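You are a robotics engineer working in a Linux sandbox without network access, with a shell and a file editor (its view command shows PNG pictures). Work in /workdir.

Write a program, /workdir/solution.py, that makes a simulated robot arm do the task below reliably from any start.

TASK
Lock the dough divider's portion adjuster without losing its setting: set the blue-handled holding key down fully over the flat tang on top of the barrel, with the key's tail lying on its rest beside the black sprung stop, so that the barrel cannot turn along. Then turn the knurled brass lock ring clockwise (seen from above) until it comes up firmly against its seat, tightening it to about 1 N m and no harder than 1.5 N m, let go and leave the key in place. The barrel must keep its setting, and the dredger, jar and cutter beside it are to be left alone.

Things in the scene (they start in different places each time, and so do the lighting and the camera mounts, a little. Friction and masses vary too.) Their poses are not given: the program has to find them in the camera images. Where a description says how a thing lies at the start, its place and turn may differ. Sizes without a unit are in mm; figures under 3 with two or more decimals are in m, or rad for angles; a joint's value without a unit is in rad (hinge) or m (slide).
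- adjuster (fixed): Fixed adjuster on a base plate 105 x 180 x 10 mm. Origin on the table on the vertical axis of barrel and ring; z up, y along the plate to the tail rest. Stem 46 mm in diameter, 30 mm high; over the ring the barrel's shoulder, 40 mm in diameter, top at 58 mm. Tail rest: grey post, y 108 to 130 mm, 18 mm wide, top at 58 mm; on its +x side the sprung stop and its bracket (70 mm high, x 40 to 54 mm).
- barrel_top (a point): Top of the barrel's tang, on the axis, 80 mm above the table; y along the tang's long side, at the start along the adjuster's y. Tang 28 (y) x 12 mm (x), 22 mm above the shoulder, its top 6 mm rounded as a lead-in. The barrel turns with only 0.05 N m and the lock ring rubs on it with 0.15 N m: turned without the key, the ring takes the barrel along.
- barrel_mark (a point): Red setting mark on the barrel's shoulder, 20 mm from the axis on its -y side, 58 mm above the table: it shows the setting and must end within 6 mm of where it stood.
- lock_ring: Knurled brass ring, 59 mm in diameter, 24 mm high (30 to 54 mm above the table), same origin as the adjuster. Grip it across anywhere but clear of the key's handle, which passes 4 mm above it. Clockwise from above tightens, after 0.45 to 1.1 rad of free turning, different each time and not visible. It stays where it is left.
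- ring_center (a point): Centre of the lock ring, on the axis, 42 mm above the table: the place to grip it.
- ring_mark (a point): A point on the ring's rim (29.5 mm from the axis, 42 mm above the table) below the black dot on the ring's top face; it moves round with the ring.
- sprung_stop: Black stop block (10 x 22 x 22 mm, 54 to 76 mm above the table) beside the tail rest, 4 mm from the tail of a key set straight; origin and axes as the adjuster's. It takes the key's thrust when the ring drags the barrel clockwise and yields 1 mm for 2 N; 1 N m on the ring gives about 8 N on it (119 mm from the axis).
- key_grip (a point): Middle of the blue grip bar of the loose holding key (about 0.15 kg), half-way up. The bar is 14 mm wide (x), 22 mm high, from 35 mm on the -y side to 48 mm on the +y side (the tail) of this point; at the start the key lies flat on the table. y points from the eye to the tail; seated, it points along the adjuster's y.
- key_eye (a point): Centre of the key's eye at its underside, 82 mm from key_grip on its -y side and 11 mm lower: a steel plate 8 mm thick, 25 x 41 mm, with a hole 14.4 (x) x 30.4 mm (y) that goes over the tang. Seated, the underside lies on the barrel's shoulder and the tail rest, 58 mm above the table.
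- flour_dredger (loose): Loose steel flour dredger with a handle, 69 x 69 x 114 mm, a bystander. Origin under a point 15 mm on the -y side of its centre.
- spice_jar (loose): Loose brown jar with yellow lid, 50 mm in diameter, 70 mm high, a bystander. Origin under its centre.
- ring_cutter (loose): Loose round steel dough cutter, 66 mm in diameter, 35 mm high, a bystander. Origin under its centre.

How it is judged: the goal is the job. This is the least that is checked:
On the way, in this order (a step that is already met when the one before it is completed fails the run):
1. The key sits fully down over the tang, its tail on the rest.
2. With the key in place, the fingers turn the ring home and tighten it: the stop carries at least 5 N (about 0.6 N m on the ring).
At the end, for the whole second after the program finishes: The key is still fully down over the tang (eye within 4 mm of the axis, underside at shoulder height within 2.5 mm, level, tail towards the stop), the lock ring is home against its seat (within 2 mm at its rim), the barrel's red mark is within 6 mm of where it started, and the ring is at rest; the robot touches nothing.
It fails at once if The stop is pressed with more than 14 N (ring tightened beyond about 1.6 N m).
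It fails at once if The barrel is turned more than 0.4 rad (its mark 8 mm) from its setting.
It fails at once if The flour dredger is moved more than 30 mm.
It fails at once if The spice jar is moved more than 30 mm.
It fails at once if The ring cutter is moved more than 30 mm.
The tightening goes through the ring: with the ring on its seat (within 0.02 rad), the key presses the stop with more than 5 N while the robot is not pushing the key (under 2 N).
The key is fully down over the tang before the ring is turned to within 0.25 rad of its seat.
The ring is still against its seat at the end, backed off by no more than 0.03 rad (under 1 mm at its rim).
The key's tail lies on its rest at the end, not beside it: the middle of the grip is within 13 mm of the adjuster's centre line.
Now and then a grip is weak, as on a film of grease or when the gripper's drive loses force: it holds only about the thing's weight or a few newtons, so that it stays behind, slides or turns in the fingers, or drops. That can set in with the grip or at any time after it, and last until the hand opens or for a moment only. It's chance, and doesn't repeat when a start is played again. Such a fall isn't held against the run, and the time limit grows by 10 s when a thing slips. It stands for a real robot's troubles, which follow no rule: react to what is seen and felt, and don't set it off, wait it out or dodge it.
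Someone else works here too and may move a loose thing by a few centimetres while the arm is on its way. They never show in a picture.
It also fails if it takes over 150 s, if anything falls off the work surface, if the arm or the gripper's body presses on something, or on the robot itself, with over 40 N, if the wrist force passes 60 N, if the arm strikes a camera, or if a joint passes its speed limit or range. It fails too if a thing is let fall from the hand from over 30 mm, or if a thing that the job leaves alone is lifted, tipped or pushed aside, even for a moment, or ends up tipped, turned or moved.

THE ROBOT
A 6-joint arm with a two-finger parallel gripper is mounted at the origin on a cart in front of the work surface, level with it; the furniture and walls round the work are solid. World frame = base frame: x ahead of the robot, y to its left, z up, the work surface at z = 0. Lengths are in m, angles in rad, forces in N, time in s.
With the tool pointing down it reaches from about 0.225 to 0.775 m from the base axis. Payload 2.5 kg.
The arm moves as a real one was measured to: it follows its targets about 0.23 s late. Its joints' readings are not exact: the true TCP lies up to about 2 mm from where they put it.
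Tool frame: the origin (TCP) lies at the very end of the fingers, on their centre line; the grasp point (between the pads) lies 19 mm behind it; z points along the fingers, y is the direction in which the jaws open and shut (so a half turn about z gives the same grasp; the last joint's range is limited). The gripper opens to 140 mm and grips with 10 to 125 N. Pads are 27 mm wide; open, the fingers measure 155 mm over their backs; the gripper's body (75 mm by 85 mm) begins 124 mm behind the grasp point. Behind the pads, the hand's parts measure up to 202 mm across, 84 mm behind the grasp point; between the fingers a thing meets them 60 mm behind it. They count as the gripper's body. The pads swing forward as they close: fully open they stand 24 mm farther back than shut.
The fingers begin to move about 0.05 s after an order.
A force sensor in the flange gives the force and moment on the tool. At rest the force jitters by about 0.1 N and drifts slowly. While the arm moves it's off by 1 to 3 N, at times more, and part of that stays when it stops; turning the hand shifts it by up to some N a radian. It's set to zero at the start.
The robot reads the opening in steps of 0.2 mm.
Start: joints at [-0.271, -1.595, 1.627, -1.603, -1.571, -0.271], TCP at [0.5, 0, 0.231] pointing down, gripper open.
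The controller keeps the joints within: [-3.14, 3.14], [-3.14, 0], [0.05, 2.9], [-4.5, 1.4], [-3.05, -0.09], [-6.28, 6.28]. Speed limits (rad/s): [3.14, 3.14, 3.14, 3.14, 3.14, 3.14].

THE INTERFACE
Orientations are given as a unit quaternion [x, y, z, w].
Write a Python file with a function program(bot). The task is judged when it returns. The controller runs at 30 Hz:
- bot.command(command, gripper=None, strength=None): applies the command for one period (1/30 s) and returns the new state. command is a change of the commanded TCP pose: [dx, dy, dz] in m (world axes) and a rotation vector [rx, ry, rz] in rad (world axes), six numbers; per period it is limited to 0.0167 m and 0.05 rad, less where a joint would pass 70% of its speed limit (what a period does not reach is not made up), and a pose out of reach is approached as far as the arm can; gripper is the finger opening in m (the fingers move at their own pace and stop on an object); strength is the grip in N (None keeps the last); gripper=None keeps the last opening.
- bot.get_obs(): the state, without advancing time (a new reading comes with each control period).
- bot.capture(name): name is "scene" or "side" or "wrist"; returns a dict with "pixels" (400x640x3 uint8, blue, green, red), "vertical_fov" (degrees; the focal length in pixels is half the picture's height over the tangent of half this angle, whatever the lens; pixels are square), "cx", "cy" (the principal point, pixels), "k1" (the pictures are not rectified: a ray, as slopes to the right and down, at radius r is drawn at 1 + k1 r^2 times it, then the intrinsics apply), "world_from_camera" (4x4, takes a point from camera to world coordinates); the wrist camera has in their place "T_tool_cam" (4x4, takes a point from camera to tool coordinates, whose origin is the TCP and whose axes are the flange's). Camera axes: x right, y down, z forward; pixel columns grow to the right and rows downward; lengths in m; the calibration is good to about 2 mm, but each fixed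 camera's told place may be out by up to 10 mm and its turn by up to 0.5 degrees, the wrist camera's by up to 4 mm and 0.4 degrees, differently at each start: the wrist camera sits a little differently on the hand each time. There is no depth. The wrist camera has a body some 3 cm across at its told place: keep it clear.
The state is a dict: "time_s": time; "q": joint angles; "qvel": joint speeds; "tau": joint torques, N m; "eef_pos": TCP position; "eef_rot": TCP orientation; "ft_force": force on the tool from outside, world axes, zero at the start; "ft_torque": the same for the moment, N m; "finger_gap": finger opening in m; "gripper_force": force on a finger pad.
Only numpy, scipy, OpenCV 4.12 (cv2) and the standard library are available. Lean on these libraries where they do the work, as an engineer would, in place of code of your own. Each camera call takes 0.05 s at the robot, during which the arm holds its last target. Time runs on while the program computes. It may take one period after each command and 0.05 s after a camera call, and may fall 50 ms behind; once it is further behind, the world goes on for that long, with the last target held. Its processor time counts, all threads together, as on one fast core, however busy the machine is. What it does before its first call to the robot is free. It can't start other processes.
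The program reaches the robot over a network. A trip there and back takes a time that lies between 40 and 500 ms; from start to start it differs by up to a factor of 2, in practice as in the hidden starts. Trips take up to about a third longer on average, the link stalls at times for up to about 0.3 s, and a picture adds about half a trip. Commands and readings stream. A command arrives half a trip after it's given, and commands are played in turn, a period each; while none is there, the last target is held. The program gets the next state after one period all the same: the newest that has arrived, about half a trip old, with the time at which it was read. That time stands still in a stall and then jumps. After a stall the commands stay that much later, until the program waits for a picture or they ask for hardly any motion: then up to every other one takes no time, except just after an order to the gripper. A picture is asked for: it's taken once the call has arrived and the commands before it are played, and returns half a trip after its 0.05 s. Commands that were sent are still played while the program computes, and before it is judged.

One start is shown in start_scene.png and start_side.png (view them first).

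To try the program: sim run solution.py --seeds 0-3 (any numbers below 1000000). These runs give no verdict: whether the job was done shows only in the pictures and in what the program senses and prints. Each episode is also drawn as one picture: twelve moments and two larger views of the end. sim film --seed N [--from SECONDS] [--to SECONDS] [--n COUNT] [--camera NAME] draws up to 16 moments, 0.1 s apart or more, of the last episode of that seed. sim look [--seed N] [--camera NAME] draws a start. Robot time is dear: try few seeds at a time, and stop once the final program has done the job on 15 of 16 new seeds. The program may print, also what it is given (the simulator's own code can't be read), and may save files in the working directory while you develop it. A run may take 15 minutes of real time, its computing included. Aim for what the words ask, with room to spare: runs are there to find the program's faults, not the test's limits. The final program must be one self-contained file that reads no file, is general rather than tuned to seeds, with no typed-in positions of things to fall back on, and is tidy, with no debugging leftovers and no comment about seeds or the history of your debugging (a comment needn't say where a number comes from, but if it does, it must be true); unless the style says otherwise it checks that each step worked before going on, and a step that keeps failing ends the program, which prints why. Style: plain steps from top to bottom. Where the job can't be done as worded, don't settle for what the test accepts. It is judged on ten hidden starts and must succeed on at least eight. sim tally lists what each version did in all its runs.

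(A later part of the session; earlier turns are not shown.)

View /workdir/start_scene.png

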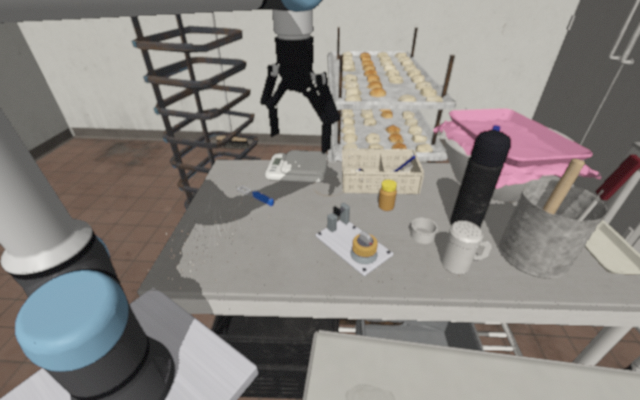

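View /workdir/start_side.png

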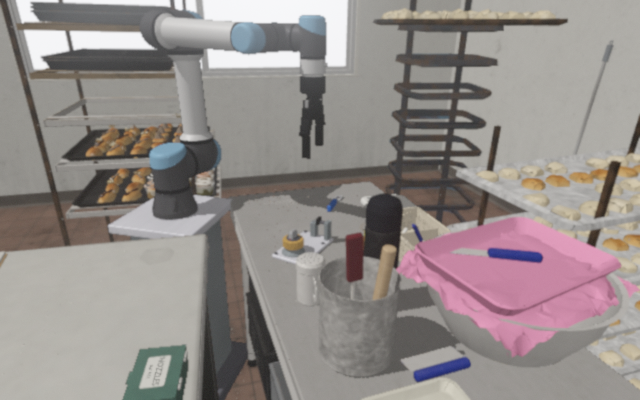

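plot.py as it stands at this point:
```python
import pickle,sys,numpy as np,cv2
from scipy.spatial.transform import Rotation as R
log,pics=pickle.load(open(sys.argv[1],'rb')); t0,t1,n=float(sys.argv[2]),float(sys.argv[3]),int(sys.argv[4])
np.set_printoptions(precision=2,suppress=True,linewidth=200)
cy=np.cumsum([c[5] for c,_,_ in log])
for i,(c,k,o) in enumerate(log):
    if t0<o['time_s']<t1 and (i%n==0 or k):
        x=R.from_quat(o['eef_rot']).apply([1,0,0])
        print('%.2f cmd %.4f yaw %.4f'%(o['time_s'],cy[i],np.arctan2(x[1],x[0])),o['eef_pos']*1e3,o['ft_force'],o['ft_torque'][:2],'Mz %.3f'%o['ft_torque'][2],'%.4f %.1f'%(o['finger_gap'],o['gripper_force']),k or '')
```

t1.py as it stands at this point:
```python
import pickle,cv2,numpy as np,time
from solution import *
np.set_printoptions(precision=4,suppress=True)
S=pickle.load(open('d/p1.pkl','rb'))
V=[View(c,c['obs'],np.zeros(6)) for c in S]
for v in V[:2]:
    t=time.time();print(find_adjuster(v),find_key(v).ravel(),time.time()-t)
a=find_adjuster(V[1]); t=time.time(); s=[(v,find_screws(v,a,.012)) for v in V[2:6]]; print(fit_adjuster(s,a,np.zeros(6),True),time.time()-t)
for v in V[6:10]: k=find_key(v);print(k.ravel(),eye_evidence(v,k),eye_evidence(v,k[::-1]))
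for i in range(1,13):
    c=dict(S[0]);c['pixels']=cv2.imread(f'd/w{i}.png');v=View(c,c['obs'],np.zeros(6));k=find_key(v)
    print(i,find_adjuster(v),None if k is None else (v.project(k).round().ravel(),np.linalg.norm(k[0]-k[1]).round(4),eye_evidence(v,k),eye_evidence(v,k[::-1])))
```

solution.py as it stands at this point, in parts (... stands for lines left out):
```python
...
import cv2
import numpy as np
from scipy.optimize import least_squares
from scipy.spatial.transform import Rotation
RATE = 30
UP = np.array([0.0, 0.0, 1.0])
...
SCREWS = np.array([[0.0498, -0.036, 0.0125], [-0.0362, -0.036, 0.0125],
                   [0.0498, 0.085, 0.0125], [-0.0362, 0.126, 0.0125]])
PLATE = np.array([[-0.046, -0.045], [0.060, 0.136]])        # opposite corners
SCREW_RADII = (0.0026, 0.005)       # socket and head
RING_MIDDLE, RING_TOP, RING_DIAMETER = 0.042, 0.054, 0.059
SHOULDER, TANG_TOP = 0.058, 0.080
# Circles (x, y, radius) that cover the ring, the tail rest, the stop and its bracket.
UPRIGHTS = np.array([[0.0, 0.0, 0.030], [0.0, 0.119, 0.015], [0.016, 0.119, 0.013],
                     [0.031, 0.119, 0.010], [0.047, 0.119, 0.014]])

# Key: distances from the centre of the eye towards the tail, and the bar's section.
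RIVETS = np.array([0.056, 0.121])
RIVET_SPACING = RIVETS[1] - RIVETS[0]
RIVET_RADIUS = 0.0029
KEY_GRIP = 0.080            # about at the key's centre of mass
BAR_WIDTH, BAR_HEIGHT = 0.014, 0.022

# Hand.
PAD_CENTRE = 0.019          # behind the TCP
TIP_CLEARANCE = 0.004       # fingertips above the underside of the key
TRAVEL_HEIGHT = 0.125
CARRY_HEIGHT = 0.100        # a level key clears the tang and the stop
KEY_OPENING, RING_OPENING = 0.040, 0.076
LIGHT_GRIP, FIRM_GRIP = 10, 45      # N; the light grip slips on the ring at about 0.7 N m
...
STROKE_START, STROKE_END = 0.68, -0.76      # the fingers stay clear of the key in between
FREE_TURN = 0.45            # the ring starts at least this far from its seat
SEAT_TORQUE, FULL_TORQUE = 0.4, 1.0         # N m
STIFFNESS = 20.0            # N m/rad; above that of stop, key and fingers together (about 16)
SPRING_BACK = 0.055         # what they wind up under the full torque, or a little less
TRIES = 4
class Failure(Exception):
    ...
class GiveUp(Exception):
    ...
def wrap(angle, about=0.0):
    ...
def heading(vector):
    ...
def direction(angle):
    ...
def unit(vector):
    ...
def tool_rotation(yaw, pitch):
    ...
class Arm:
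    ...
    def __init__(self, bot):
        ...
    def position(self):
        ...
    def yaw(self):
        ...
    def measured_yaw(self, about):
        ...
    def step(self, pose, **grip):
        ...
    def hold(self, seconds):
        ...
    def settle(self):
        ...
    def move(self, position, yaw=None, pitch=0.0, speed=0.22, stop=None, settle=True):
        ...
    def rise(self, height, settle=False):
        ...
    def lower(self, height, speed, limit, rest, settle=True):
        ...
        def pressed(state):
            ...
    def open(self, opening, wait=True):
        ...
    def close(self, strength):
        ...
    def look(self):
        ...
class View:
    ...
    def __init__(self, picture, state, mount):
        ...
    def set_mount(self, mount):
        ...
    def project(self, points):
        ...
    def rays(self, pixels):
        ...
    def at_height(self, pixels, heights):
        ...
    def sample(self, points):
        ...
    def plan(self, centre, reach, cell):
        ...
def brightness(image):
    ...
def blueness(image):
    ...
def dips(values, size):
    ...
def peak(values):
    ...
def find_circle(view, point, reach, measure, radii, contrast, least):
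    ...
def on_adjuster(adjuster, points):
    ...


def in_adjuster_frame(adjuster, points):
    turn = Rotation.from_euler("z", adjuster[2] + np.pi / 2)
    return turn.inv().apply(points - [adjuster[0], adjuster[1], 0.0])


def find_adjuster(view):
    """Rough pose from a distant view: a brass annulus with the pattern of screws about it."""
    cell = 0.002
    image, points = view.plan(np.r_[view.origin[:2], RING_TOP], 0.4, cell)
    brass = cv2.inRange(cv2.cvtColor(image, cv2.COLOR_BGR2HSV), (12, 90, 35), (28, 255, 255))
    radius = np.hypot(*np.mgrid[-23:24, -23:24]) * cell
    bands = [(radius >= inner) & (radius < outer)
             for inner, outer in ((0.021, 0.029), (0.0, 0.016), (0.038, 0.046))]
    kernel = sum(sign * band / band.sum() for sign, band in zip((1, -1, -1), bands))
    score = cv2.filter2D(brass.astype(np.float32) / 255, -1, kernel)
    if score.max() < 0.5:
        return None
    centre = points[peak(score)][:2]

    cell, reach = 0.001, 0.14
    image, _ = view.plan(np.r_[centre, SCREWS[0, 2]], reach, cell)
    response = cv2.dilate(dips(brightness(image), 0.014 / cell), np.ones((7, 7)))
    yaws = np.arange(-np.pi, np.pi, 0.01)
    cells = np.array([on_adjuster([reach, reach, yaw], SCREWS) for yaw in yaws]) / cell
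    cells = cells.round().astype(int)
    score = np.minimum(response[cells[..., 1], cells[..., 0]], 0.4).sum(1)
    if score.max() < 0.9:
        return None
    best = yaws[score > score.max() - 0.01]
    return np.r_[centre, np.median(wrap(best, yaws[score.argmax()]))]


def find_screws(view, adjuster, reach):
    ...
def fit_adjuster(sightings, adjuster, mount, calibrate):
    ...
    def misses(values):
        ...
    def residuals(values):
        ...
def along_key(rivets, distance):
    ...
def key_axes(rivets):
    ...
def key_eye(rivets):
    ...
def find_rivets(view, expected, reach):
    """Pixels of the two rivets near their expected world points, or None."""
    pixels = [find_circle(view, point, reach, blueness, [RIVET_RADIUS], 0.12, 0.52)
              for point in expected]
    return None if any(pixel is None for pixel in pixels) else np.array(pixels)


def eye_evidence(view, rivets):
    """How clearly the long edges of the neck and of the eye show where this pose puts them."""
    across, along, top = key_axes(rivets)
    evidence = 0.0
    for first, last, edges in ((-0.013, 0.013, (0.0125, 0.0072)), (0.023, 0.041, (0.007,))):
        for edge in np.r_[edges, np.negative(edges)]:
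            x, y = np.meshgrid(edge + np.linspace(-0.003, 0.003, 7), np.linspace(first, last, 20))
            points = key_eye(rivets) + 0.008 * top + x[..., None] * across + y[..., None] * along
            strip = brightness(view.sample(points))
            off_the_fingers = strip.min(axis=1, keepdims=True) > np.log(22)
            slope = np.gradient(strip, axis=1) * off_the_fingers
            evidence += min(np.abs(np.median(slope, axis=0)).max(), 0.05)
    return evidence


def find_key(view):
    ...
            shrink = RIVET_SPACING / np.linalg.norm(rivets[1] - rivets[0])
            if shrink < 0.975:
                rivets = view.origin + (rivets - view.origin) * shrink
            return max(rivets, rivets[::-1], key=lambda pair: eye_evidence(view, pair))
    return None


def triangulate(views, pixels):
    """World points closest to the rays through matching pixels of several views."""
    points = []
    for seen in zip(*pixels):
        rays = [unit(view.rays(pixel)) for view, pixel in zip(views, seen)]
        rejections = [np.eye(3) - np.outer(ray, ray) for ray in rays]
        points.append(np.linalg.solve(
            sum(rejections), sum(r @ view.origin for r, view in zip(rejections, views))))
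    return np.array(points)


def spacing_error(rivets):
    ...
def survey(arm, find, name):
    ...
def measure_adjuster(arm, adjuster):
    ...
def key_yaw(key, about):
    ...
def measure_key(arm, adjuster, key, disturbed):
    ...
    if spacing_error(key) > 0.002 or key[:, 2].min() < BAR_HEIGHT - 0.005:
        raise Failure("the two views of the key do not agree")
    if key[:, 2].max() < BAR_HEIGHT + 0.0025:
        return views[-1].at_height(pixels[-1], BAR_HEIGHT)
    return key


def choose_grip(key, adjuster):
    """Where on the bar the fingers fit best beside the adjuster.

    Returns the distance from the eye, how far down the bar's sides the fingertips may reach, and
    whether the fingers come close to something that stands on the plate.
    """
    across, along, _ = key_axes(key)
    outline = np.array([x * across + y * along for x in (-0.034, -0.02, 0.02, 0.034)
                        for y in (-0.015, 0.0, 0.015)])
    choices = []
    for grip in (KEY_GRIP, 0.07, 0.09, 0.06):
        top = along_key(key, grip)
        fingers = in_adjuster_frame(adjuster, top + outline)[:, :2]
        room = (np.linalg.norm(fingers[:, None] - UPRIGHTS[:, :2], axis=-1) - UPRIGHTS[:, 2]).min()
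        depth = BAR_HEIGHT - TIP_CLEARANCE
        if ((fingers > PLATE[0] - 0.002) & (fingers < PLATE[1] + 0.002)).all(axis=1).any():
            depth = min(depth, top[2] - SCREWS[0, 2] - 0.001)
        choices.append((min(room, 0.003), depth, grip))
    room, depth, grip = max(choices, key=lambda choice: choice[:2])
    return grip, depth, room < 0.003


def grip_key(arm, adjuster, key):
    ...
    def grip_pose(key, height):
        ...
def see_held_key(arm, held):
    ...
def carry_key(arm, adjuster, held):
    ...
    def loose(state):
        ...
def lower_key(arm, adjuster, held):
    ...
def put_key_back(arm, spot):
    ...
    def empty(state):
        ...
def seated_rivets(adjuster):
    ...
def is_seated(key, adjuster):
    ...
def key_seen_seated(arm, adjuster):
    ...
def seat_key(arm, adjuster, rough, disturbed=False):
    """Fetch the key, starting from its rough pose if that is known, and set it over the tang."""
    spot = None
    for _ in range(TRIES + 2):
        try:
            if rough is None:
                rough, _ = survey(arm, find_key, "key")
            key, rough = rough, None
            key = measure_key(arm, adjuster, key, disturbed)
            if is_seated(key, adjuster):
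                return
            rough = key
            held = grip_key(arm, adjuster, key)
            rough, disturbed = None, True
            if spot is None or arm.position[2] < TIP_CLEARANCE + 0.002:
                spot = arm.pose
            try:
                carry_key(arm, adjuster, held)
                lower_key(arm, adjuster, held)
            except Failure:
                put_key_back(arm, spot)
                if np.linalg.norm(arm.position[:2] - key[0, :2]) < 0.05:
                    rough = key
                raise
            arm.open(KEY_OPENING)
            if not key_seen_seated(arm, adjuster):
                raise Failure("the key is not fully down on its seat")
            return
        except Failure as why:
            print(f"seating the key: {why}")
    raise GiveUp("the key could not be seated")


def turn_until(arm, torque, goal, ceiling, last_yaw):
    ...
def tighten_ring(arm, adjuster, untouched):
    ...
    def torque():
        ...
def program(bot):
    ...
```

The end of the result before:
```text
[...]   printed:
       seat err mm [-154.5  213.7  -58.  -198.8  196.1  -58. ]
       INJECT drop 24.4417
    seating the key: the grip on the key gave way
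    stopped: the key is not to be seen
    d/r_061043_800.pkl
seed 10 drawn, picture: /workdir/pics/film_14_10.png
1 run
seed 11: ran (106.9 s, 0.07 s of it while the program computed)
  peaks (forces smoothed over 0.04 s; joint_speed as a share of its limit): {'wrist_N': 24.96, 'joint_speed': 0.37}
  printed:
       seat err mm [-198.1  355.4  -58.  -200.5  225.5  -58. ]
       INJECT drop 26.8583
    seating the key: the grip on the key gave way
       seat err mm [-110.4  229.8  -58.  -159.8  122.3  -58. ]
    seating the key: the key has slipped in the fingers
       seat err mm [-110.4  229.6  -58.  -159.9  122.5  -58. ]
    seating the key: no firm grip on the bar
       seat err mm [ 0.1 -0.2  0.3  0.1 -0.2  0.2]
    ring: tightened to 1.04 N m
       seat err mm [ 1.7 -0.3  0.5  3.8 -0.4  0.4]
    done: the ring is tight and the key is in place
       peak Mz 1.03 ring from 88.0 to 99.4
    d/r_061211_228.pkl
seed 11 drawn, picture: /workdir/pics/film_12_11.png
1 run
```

```bash
cd /workdir; python3 - <<'E'
import pickle,cv2,numpy as np
ims=[]
for f in ('d/r_061050_830.pkl','d/r_061043_800.pkl'):
    log,pics=pickle.load(open(f,'rb')); ims.append(np.hstack([cv2.resize(pics[i][1]['pixels'][:260,100:500],None,fx=2.4,fy=2.4,interpolation=cv2.INTER_CUBIC) for i in (-4,-3)]))
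cv2.imwrite('m.png',np.vstack(ims))
E
python3 plot.py d/r_061211_228.pkl 39 70 12
```

View /workdir/m.png

```text
40.02 cmd 0.4294 yaw 0.4294 [538.17  82.05  34.  ] [ 0.37 -0.12  0.73] [ 0.01 -0.  ] Mz 0.002 0.0400 0.0 
40.45 cmd 0.4284 yaw 0.4294 [538.18  82.05  33.99] [ 0.   -0.24  0.7 ] [ 0.01 -0.  ] Mz 0.001 0.0400 0.0 
40.86 cmd 0.4283 yaw 0.4292 [538.13  82.09  33.38] [ 0.47 -0.35  0.68] [ 0. -0.] Mz -0.011 0.0400 0.0 
41.24 cmd 0.4283 yaw 0.4283 [537.87  82.16  30.18] [ 0.2  -0.37  0.78] [ 0.01 -0.  ] Mz -0.012 0.0400 0.0 
41.60 cmd 0.4283 yaw 0.4283 [537.84  82.17  22.53] [ 0.64 -0.4   0.8 ] [ 0.01 -0.01] Mz -0.006 0.0400 0.0 
42.02 cmd 0.4283 yaw 0.4283 [537.83  82.18  10.77] [-0.12  0.01  0.51] [ 0.01 -0.  ] Mz -0.002 0.0400 0.0 
42.45 cmd 0.4283 yaw 0.4283 [537.8   82.18   4.36] [ 0.63 -0.27  0.65] [ 0.01 -0.  ] Mz -0.005 0.0400 0.0 
42.48 cmd 0.4283 yaw 0.4283 [537.81  82.16   4.28] [ 0.89 -0.36  0.72] [ 0.01 -0.  ] Mz 0.001 0.0400 0.0 {'gripper': 0.0, 'strength': 45}
42.83 cmd 0.4283 yaw 0.4283 [537.82  82.18   4.01] [ 0.47 -0.38  0.92] [ 0. -0.] Mz -0.013 0.0400 0.0 
43.26 cmd 0.4283 yaw 0.4282 [538.03  82.14   4.22] [ 0.49 -0.73  3.25] [0.02 0.02] Mz -0.006 0.0113 47.9 
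44.27 cmd 0.4283 yaw 0.4283 [538.05  82.16   4.23] [ 0.31 -0.55  3.23] [0.02 0.03] Mz -0.005 0.0113 47.9 
44.67 cmd 0.4283 yaw 0.4283 [537.67  82.18   7.57] [ 0.72 -0.61 -0.36] [0.02 0.01] Mz -0.008 0.0134 8.9 
45.08 cmd 0.4283 yaw 0.4283 [537.81  82.19  18.29] [ 0.63 -0.22 -0.87] [-0. -0.] Mz -0.001 0.0132 8.5 
46.15 cmd 0.4283 yaw 0.4283 [537.79  82.16  18.94] [ 0.18 -0.82 -1.24] [-0.02 -0.02] Mz -0.001 0.0132 8.5 
46.28 cmd 0.4283 yaw 0.4282 [537.77  82.17  18.93] [ 0.17 -0.61 -1.43] [-0.03 -0.03] Mz -0.010 0.0132 8.5 {'gripper': 0.0, 'strength': 10}
46.48 cmd 0.4283 yaw 0.4283 [537.78  82.17  18.93] [ 0.13 -0.44 -1.43] [-0.03 -0.03] Mz -0.007 0.0132 8.5 
46.93 cmd 0.4283 yaw 0.4283 [537.77  82.17  18.94] [ 0.28 -0.89 -1.03] [-0.02  0.01] Mz -0.007 0.0130 10.2 
47.34 cmd 0.4283 yaw 0.4283 [537.78  82.17  18.95] [-0.15 -0.59 -1.29] [-0.03  0.02] Mz -0.000 0.0130 10.2 
47.75 cmd 0.4283 yaw 0.4283 [537.91  82.13  18.86] [-0.92 -0.47  3.63] [-0.03  0.43] Mz -0.006 0.0130 10.5 
48.15 cmd 0.4283 yaw 0.4283 [538.6   82.02  18.57] [-4.4  -0.85 19.13] [-0.13  1.67] Mz 0.016 0.0132 11.8 
48.55 cmd 0.4283 yaw 0.4282 [538.67  82.04  18.8 ] [ 1.99 -0.35  4.99] [-0.06 -0.52] Mz 0.003 0.0130 10.6 
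48.73 cmd 0.4283 yaw 0.4283 [538.12  82.14  18.87] [ 0.94 -0.21  1.8 ] [ 0.   -0.22] Mz -0.004 0.0130 10.3 {'gripper': 0.04}
48.93 cmd 0.4283 yaw 0.4283 [537.95  82.15  18.92] [ 0.82 -0.02  0.96] [ 0.01 -0.14] Mz -0.007 0.0130 10.2 
49.34 cmd 0.4283 yaw 0.4282 [537.83  82.16  18.86] [0.31 0.1  0.23] [0. 0.] Mz -0.010 0.0374 0.0 
49.76 cmd 0.4283 yaw 0.4283 [537.83  82.18  18.85] [ 0.49 -0.05  0.11] [-0. -0.] Mz -0.003 0.0400 0.0 
50.13 cmd 0.4283 yaw 0.4282 [537.66  82.17  26.76] [ 0.38 -0.52 -0.51] [0.01 0.  ] Mz -0.006 0.0400 0.0 
50.20 cmd 0.4283 yaw 0.4283 [537.73  82.17  33.59] [ 1.49  0.03 -1.18] [-0. -0.] Mz -0.004 0.0400 0.0 {'gripper': 0.04}
50.55 cmd 0.4294 yaw 0.4282 [538.59  82.09  93.9 ] [1.58 0.25 1.45] [-0.    0.01] Mz -0.002 0.0400 0.0 
50.94 cmd 0.4294 yaw 0.4288 [538.13  82.1  123.41] [ 0.1  -0.11  0.06] [0.01 0.  ] Mz -0.005 0.0400 0.0 
52.00 cmd 0.4281 yaw 0.4294 [538.17  82.06 124.99] [ 0.36 -0.22  0.07] [0. 0.] Mz 0.001 0.0400 0.0 
52.39 cmd 0.4242 yaw 0.4293 [538.98  82.45 125.  ] [-0.44 -0.31  0.09] [-0.03  0.06] Mz -0.001 0.0400 0.0 
52.81 cmd 0.4242 yaw 0.4258 [573.89  98.09 125.21] [ 0.93 -0.73  0.06] [ 0.03 -0.06] Mz -0.001 0.0400 0.0 
53.23 cmd 0.4242 yaw 0.4243 [587.68 104.6  124.99] [-0.14 -0.2   0.4 ] [ 0.01 -0.01] Mz -0.007 0.0400 0.0 
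54.31 cmd 0.4244 yaw 0.4242 [588.17 104.83 124.98] [-0.2  -0.38  0.61] [0. 0.] Mz -0.003 0.0400 0.0 
54.70 cmd 0.4245 yaw 0.4243 [582.73 102.32 124.94] [ 1.32 -0.48  1.03] [ 0.05 -0.09] Mz 0.001 0.0400 0.0 
55.12 cmd 0.4245 yaw 0.4244 [544.22  84.61 124.88] [-0.   -0.34  0.5 ] [-0.03  0.07] Mz -0.010 0.0400 0.0 
55.51 cmd 0.4245 yaw 0.4245 [539.    82.07  89.19] [-0.39 -0.72  1.61] [ 0.   -0.01] Mz -0.003 0.0400 0.0 
55.92 cmd 0.4245 yaw 0.4245 [538.18  82.01  38.6 ] [ 0.57  0.24 -0.16] [0.   0.01] Mz -0.001 0.0400 0.0 
56.95 cmd 0.4245 yaw 0.4245 [538.18  82.    33.98] [ 0.36 -0.02  0.64] [ 0.01 -0.  ] Mz -0.008 0.0400 0.0 
57.28 cmd 0.4253 yaw 0.4245 [538.18  82.03  33.99] [0.49 0.24 0.48] [-0.  0.] Mz -0.005 0.0400 0.0 
57.74 cmd 0.4253 yaw 0.4247 [538.14  82.03  33.38] [0.35 0.53 0.35] [-0.  0.] Mz 0.006 0.0400 0.0 
58.14 cmd 0.4253 yaw 0.4253 [537.88  82.06  29.84] [0.36 0.28 0.4 ] [ 0.   -0.01] Mz -0.008 0.0400 0.0 
58.54 cmd 0.4253 yaw 0.4253 [537.85  82.08  20.61] [ 1.04 -0.49  0.3 ] [-0. -0.] Mz -0.001 0.0400 0.0 
58.91 cmd 0.4253 yaw 0.4254 [537.84  82.08  11.01] [ 0.12 -0.51  0.89] [ 0.01 -0.01] Mz -0.003 0.0400 0.0 
59.32 cmd 0.4253 yaw 0.4253 [537.82  82.06   4.46] [ 0.37 -0.57  0.98] [ 0. -0.] Mz -0.006 0.0400 0.0 
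59.38 cmd 0.4253 yaw 0.4253 [537.83  82.07   4.26] [ 0.12 -0.34  0.66] [ 0.01 -0.01] Mz -0.002 0.0400 0.0 {'gripper': 0.0, 'strength': 45}
59.70 cmd 0.4253 yaw 0.4253 [537.83  82.06   4.  ] [ 0.15 -0.21  0.47] [ 0. -0.] Mz -0.005 0.0400 0.0 
60.09 cmd 0.4253 yaw 0.4254 [538.07  82.06   4.23] [ 0.18 -0.03  3.56] [0.01 0.01] Mz 0.008 0.0113 47.9 
61.08 cmd 0.4253 yaw 0.4253 [537.89  82.07   4.04] [0.05 0.18 1.01] [-0.01 -0.01] Mz 0.003 0.0138 6.0 
61.15 cmd 0.4253 yaw 0.4253 [537.87  82.05   4.03] [0.3  0.26 1.14] [-0.   -0.03] Mz -0.001 0.0138 6.0 {'gripper': 0.04}
61.54 cmd 0.4253 yaw 0.4253 [537.87  82.05   4.02] [0.38 0.24 1.3 ] [-0.01 -0.02] Mz -0.006 0.0138 6.0 
61.73 cmd 0.4253 yaw 0.4253 [537.84  82.05   3.99] [0.25 0.26 0.68] [ 0. -0.] Mz 0.001 0.0398 0.0 {'gripper': 0.0, 'strength': 45}
61.92 cmd 0.4253 yaw 0.4254 [537.84  82.06   4.01] [ 0.2  -0.11  0.9 ] [ 0.01 -0.01] Mz -0.003 0.0400 0.0 
62.33 cmd 0.4253 yaw 0.4254 [537.83  82.07   4.  ] [-1.45  0.39  6.72] [-0.16  0.19] Mz -0.004 0.0136 4.7 
63.38 cmd 0.4253 yaw 0.4254 [538.05  82.04   4.21] [0.02 0.46 3.88] [-0.02  0.02] Mz 0.015 0.0113 47.8 
63.60 cmd 0.4253 yaw 0.4253 [538.06  82.04   4.22] [-0.34  0.53  3.83] [-0.02  0.01] Mz 0.003 0.0113 47.8 
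64.17 cmd 0.4253 yaw 0.4254 [537.63  82.08   9.53] [ 1.29  0.   -0.71] [-0.01  0.01] Mz 0.001 0.0113 47.4 
64.58 cmd 0.4253 yaw 0.4254 [537.75  82.09  18.38] [ 0.35  0.31 -1.35] [-0.01  0.02] Mz 0.003 0.0113 47.4 
65.63 cmd 0.4253 yaw 0.4254 [537.72  82.09  18.88] [-0.34  0.14 -1.53] [-0.01  0.  ] Mz -0.003 0.0113 47.4 
66.02 cmd 0.4253 yaw 0.4253 [537.56  82.09  22.56] [ 1.14 -0.5  -1.79] [-0.    0.03] Mz -0.006 0.0113 47.4 
66.42 cmd 0.1657 yaw 0.4253 [538.24  82.04  68.72] [ 0.59 -0.82 -0.53] [0. 0.] Mz -0.000 0.0113 47.4 
66.84 cmd -0.3136 yaw 0.3661 [539.68  76.52  98.61] [-0.01  0.45 -0.82] [0.07 0.04] Mz 0.007 0.0113 47.4 
67.22 cmd -0.7929 yaw -0.0050 [551.4   40.94  99.85] [ 0.08  0.25 -1.15] [0.01 0.01] Mz 0.008 0.0113 47.4 
67.62 cmd -1.2722 yaw -0.4803 [566.33  -4.65  99.88] [-1.15  0.8   1.59] [ 0.01 -0.  ] Mz 0.005 0.0113 47.4 
68.05 cmd -1.7395 yaw -0.9894 [582.31 -53.46  99.91] [-1.02  1.53 -0.58] [-0. -0.] Mz -0.000 0.0113 47.4 
68.40 cmd -1.8513 yaw -1.4088 [595.46 -93.67  99.9 ] [-1.11  1.89 -0.31] [-0.   -0.01] Mz -0.006 0.0113 47.4 
68.82 cmd -1.8513 yaw -1.7982 [ 607.54 -131.25   99.82] [-1.07  0.8  -0.7 ] [-0.07 -0.03] Mz -0.021 0.0113 47.4 
69.24 cmd -1.8513 yaw -1.8498 [ 609.07 -136.09   99.82] [-1.06  1.89 -0.93] [-0.01 -0.01] Mz -0.007 0.0113 47.4
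```

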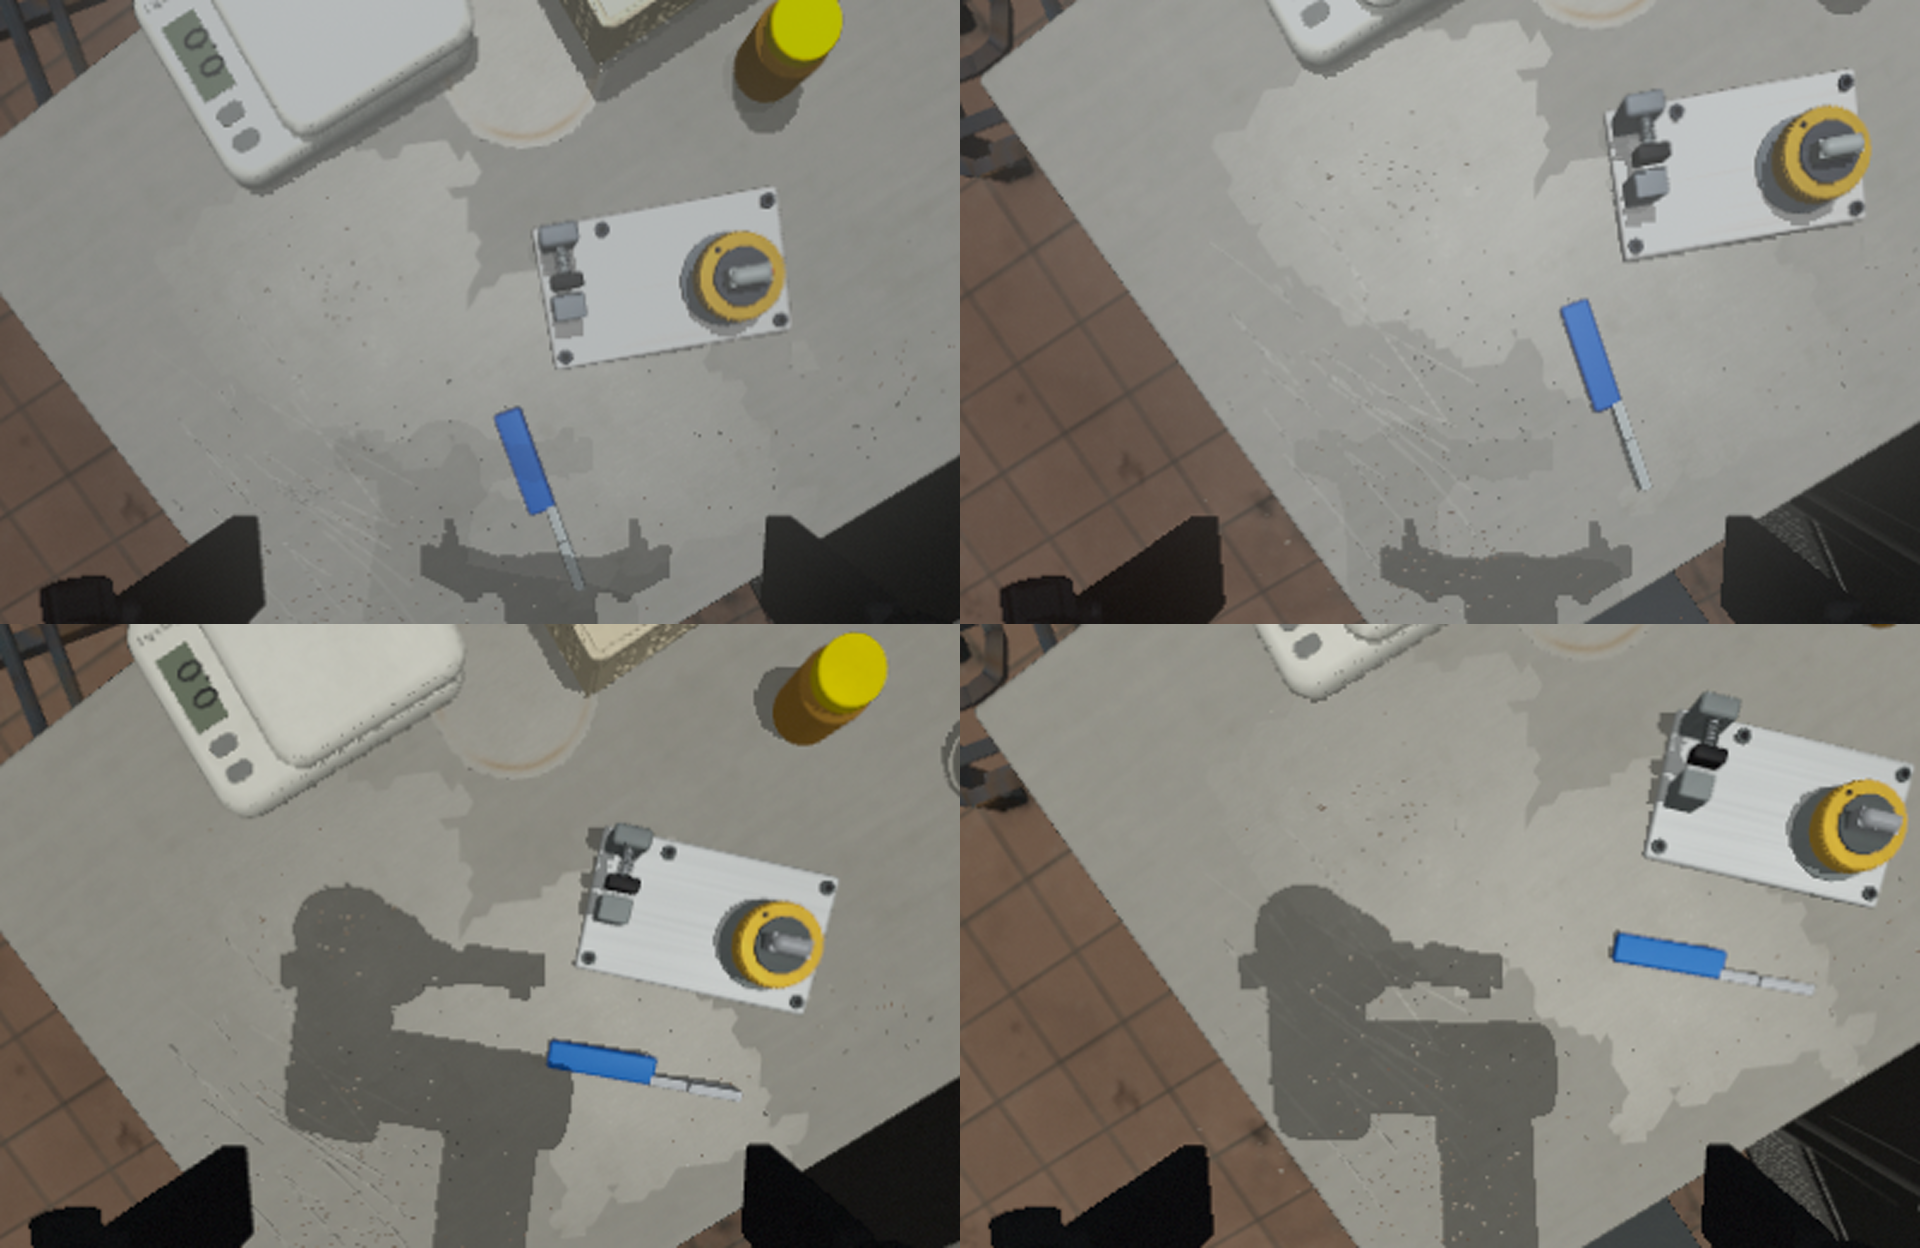

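```bash
cd /workdir; python3 - <<'E'
s=open('solution.py').read()
def rep(a,b):
    global s
    assert s.count(a)==1,a
    s=s.replace(a,b)
def cut(a,b,new):
    global s
    i=s.index(a); j=s.index(b,i); s=s[:i]+new+s[j:]
rep('BAR_WIDTH, BAR_HEIGHT = 0.014, 0.022','BAR_WIDTH, BAR_HEIGHT = 0.014, 0.022\nEYE_WIDTH, EYE_THICKNESS = 0.025, 0.008')
rep("and the bar's section.","and the sections of bar and eye.")
cut('def eye_evidence','def triangulate','''def edge_strength(view, start, end, across):
    """Contrast (log brightness per mm) of the best straight edge within 2 mm of a line."""
    points = np.linspace(start, end, 20)[:, None] + np.linspace(-0.003, 0.003, 7)[:, None] * across
    strip = brightness(view.sample(points))
    off_the_fingers = strip.min(axis=1, keepdims=True) > np.log(22)
    return np.abs(np.median((strip[:, 2:] - strip[:, :-2]) / 2 * off_the_fingers, axis=0)).max()


def eye_evidence(view, rivets):
    """How clearly the long edges of the eye and of the neck show where this pose puts them."""
    across, along, top = key_axes(rivets)
    eye = key_eye(rivets) + EYE_THICKNESS * top
    edges = ((0.0125, -0.013, 0.013), (0.0072, -0.013, 0.013), (0.007, 0.023, 0.041))
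    return sum(min(edge_strength(view, eye + x * side + y0 * along, eye + x * side + y1 * along,
                                 side), 0.05)
               for x, y0, y1 in edges for side in (across, -across))


def blue_bars(view, heights):
    """Centre, axis, length and width of blue shapes that have about the bar's size at a height."""
    hsv = cv2.cvtColor(view.pixels, cv2.COLOR_BGR2HSV)
    blue = cv2.inRange(hsv, (98, 90, 35), (117, 255, 255))
    blue = cv2.morphologyEx(blue, cv2.MORPH_CLOSE, np.ones((5, 5)))
    contours, _ = cv2.findContours(blue, cv2.RETR_EXTERNAL, cv2.CHAIN_APPROX_NONE)
    for contour in sorted(contours, key=cv2.contourArea, reverse=True)[:6]:
        for height in heights:
            outline = view.at_height(contour[:, 0].astype(float), height)
            centre, size, degrees = cv2.minAreaRect(outline[:, :2].astype(np.float32))
            if 0.066 < max(size) < 0.098 and 0.008 < min(size) < 0.032:
                axis = direction(np.radians(degrees) + (size[1] > size[0]) * np.pi / 2)
                yield np.r_[centre, height], axis, max(size), min(size)


def find_key(view):
    """Rivets of the key, or None. It is taken to lie level, at the height its size suggests."""
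    for centre, axis, length, _ in blue_bars(view, (BAR_HEIGHT, SHOULDER + BAR_HEIGHT)):
        pixels = find_rivets(view, centre + np.outer([-0.38, 0.38], axis * length), 0.011)
        if pixels is None:
            continue
        rivets = view.at_height(pixels, BAR_HEIGHT)
        shrink = RIVET_SPACING / np.linalg.norm(rivets[1] - rivets[0])
        if shrink < 0.975:
            rivets = view.origin + (rivets - view.origin) * shrink
        return max(rivets, rivets[::-1], key=lambda pair: eye_evidence(view, pair))
    return None


def find_toppled_key(view):
    """A key lying on its side, or None.

    Returns two points on the bar in place of the rivets, and the direction its underside faces:
    neck and eye are flush with the underside, so they leave the bar on that side.
    """
    def evidence(pose):
        key, underside = pose
        faces = (BAR_HEIGHT / 2, BAR_HEIGHT / 2 - EYE_THICKNESS)
        parts = ((-0.018, 0.018, 0.010), (0.024, 0.042, 0.002))
        return sum(np.tanh(edge_strength(view, along_key(key, y0) + x * underside + z * UP,
                                         along_key(key, y1) + x * underside + z * UP,
                                         underside) / 0.05)
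                   for x in faces for y0, y1, z in parts)

    for centre, axis, length, width in blue_bars(view, (BAR_WIDTH + 0.002,)):
        if length > 0.076 and width > 0.018:
            key, side = centre + np.outer([-0.5, 0.5], axis * RIVET_SPACING), np.cross(axis, UP)
            pose = max(((k, s) for k in (key, key[::-1]) for s in (side, -side)), key=evidence)
            print("TOP", [round(evidence((k, s)), 2) for k in (key, key[::-1]) for s in (side, -side)], length, width)
            if evidence(pose) > 2.0:
                return pose
    return None


''')
rep('def choose_grip','''def stand_key_up(arm, adjuster, key):
    """Roll a key that lies on its side back onto its underside. Returns its rough pose."""
    arm.open(KEY_OPENING, wait=False)
    arm.move(np.r_[along_key(key, KEY_GRIP)[:2], TRAVEL_HEIGHT], key_yaw(key, 0.0))
    view = arm.look()
    upright, toppled = find_key(view), find_toppled_key(view)
    if upright is not None:
        return upright
    if toppled is None:
        raise Failure("the key is not where it was seen")
    key, underside = toppled
    print("seating the key: it lies on its side and is rolled upright")

    # The fingertips press on the eye's upper rail and follow its arc about the lower rail.
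    pivot = (along_key(key, 0.014) + BAR_HEIGHT / 2 * underside) * [1, 1, 0]
    if over_plate(adjuster, np.array([pivot, pivot + BAR_HEIGHT * underside]), 0.012):
        raise GiveUp("the key lies on its side too close to the adjuster to be rolled upright")
    radius = np.hypot(EYE_WIDTH, EYE_THICKNESS)
    angles = np.arange(-np.arctan2(EYE_THICKNESS, EYE_WIDTH), 0.8, 0.008)
    arc = pivot + radius * (np.outer(np.sin(angles), underside) + np.outer(np.cos(angles), UP))
    yaw = arm.yaw + wrap(2 * (heading(underside) - arm.yaw)) / 2
    arm.open(0.0, wait=False)
    arm.move(np.r_[arc[0, :2], TRAVEL_HEIGHT], yaw, settle=False)
    arm.move(arc[0] + 0.004 * UP)
    rest = arm.hold(0.2)
    if not arm.lower(EYE_WIDTH - 0.003, 0.0015, 3, rest):
        raise Failure("the fingers missed the eye")
    for point in arc + arm.position - arc[0] - 0.0004 * UP:
        arm.step(np.r_[point, yaw, 0.0])
        if arm.state["ft_force"][2] - rest[2] > 20:
            break
    return key + (BAR_HEIGHT / 2 + BAR_WIDTH / 2) * underside


def search_for_key(arm, adjuster):
    """Rough pose of the key, which is stood up first if it has fallen on its side."""
    def find(view):
        key = find_key(view)
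        return find_toppled_key(view) if key is None else (key, None)

    (key, underside), _ = survey(arm, find, "key")
    return key if underside is None else stand_key_up(arm, adjuster, key)


def choose_grip''')
rep('rough, _ = survey(arm, find_key, "key")','rough = search_for_key(arm, adjuster)')
rep('''def find_adjuster(view):''','''def over_plate(adjuster, points, margin):
    local = in_adjuster_frame(adjuster, points)[:, :2]
    return ((local > PLATE[0] - margin) & (local < PLATE[1] + margin)).all(axis=1).any()


def find_adjuster(view):''')
rep('if ((fingers > PLATE[0] - 0.002) & (fingers < PLATE[1] + 0.002)).all(axis=1).any():','if over_plate(adjuster, top + outline, 0.002):')
open('solution.py','w').write(s)
E
python3 t1.py | tail -16 | cut -c1-170;python3 - <<'E'
import pickle
from solution import *
for f in ('d/r_061050_830.pkl','d/r_061043_800.pkl'):
    log,pics=pickle.load(open(f,'rb'))
    for i,c in pics[-4:]:
        v=View(c,log[i][2],np.zeros(6)); p=find_toppled_key(v)
        print(None if p is None else (v.project(p[0]).round().ravel(),p[1].round(2)))
E
```

```text
[0.5375 0.3207 0.022  0.5452 0.2561 0.022 ] 0.30000000000000004 0.020876646
[0.5378 0.3206 0.022  0.5455 0.2561 0.022 ] 0.30000000000000004 0.029726982
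[0.5379 0.3206 0.022  0.5457 0.2562 0.022 ] 0.30000000000000004 0.031101227
[0.5326 0.3204 0.022  0.5399 0.2558 0.022 ] 0.30000000000000004 0.015900493
1 [ 0.5532 -0.2021 -1.2816] (array([112., 173.,  72., 187.]), np.float64(0.0652), np.float32(0.2336104), np.float32(0.06514788))
2 [ 0.5432 -0.0841 -1.8166] (array([162., 166., 198., 140.]), np.float64(0.0646), np.float32(0.2916255), np.float32(0.017724633))
3 [ 0.5372 -0.2021 -1.5266] (array([131., 175., 169., 152.]), np.float64(0.0653), np.float32(0.26958847), np.float32(0.019963384))
4 [ 0.5012 -0.1361 -1.8066] (array([ 85., 175.,  43., 155.]), np.float64(0.0645), np.float32(0.26653433), np.float32(0.03689921))
5 [ 0.4412 -0.0621 -1.6916] None
6 [ 0.4432 -0.1781 -1.6266] (array([235., 150., 267., 185.]), np.float64(0.0652), np.float32(0.2958517), np.float32(0.023155928))
7 [ 0.4652 -0.1321 -1.7066] (array([256., 220., 249., 262.]), np.float64(0.0654), np.float32(0.25982982), np.float32(0.009857535))
8 [ 0.4212 -0.1301 -1.3566] (array([197., 204., 158., 221.]), np.float64(0.0649), 0.30000000000000004, np.float32(0.022854447))
9 [ 0.5552 -0.1001 -1.3916] (array([182., 215., 142., 228.]), np.float64(0.0649), 0.30000000000000004, np.float32(0.060044814))
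10 [ 0.5252 -0.1281 -1.7666] None
11 [ 0.5852 -0.2141 -1.8466] (array([152., 176., 196., 190.]), np.float64(0.0643), 0.30000000000000004, np.float32(0.008930564))
12 [ 0.4352 -0.0261 -1.7616] (array([100., 160.,  55., 154.]), np.float64(0.0656), 0.30000000000000004, np.float32(0.008526444))
TOP [np.float32(3.69), np.float32(0.14), np.float32(0.1), np.float32(0.09)] 0.0817234143614769 0.021191105246543884
(array([324., 208., 312., 175.]), array([ 0.34, -0.94,  0.  ]))
TOP [np.float32(3.56), np.float32(1.97), np.float32(0.11), np.float32(0.12)] 0.08161137253046036 0.02064063958823681
(array([368., 165., 357., 131.]), array([ 0.34, -0.94,  0.  ]))
TOP [np.float32(3.41), np.float32(0.19), np.float32(0.15), np.float32(0.1)] 0.08309609442949295 0.021421339362859726
(array([325., 249., 313., 218.]), array([ 0.33, -0.94,  0.  ]))
TOP [np.float32(3.49), np.float32(0.08), np.float32(0.11), np.float32(0.1)] 0.08113005757331848 0.021826665848493576
(array([269., 177., 256., 142.]), array([ 0.33, -0.95,  0.  ]))
TOP [np.float32(1.86), np.float32(3.5), np.float32(0.93), np.float32(2.09)] 0.08195456117391586 0.022328052669763565
(array([368., 185., 333., 179.]), array([-0.99,  0.17, -0.  ]))
TOP [np.float32(0.17), np.float32(3.26), np.float32(0.12), np.float32(0.15)] 0.08278898894786835 0.021136334165930748
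(array([413., 141., 377., 135.]), array([-0.99,  0.16, -0.  ]))
TOP [np.float32(2.06), np.float32(3.22), np.float32(0.21), np.float32(0.27)] 0.08248824626207352 0.023575980216264725
(array([367., 226., 333., 221.]), array([-0.99,  0.17, -0.  ]))
TOP [np.float32(1.82), np.float32(3.13), np.float32(0.21), np.float32(0.17)] 0.0815754309296608 0.021868178620934486
(array([313., 153., 277., 146.]), array([-0.99,  0.17, -0.  ]))
```

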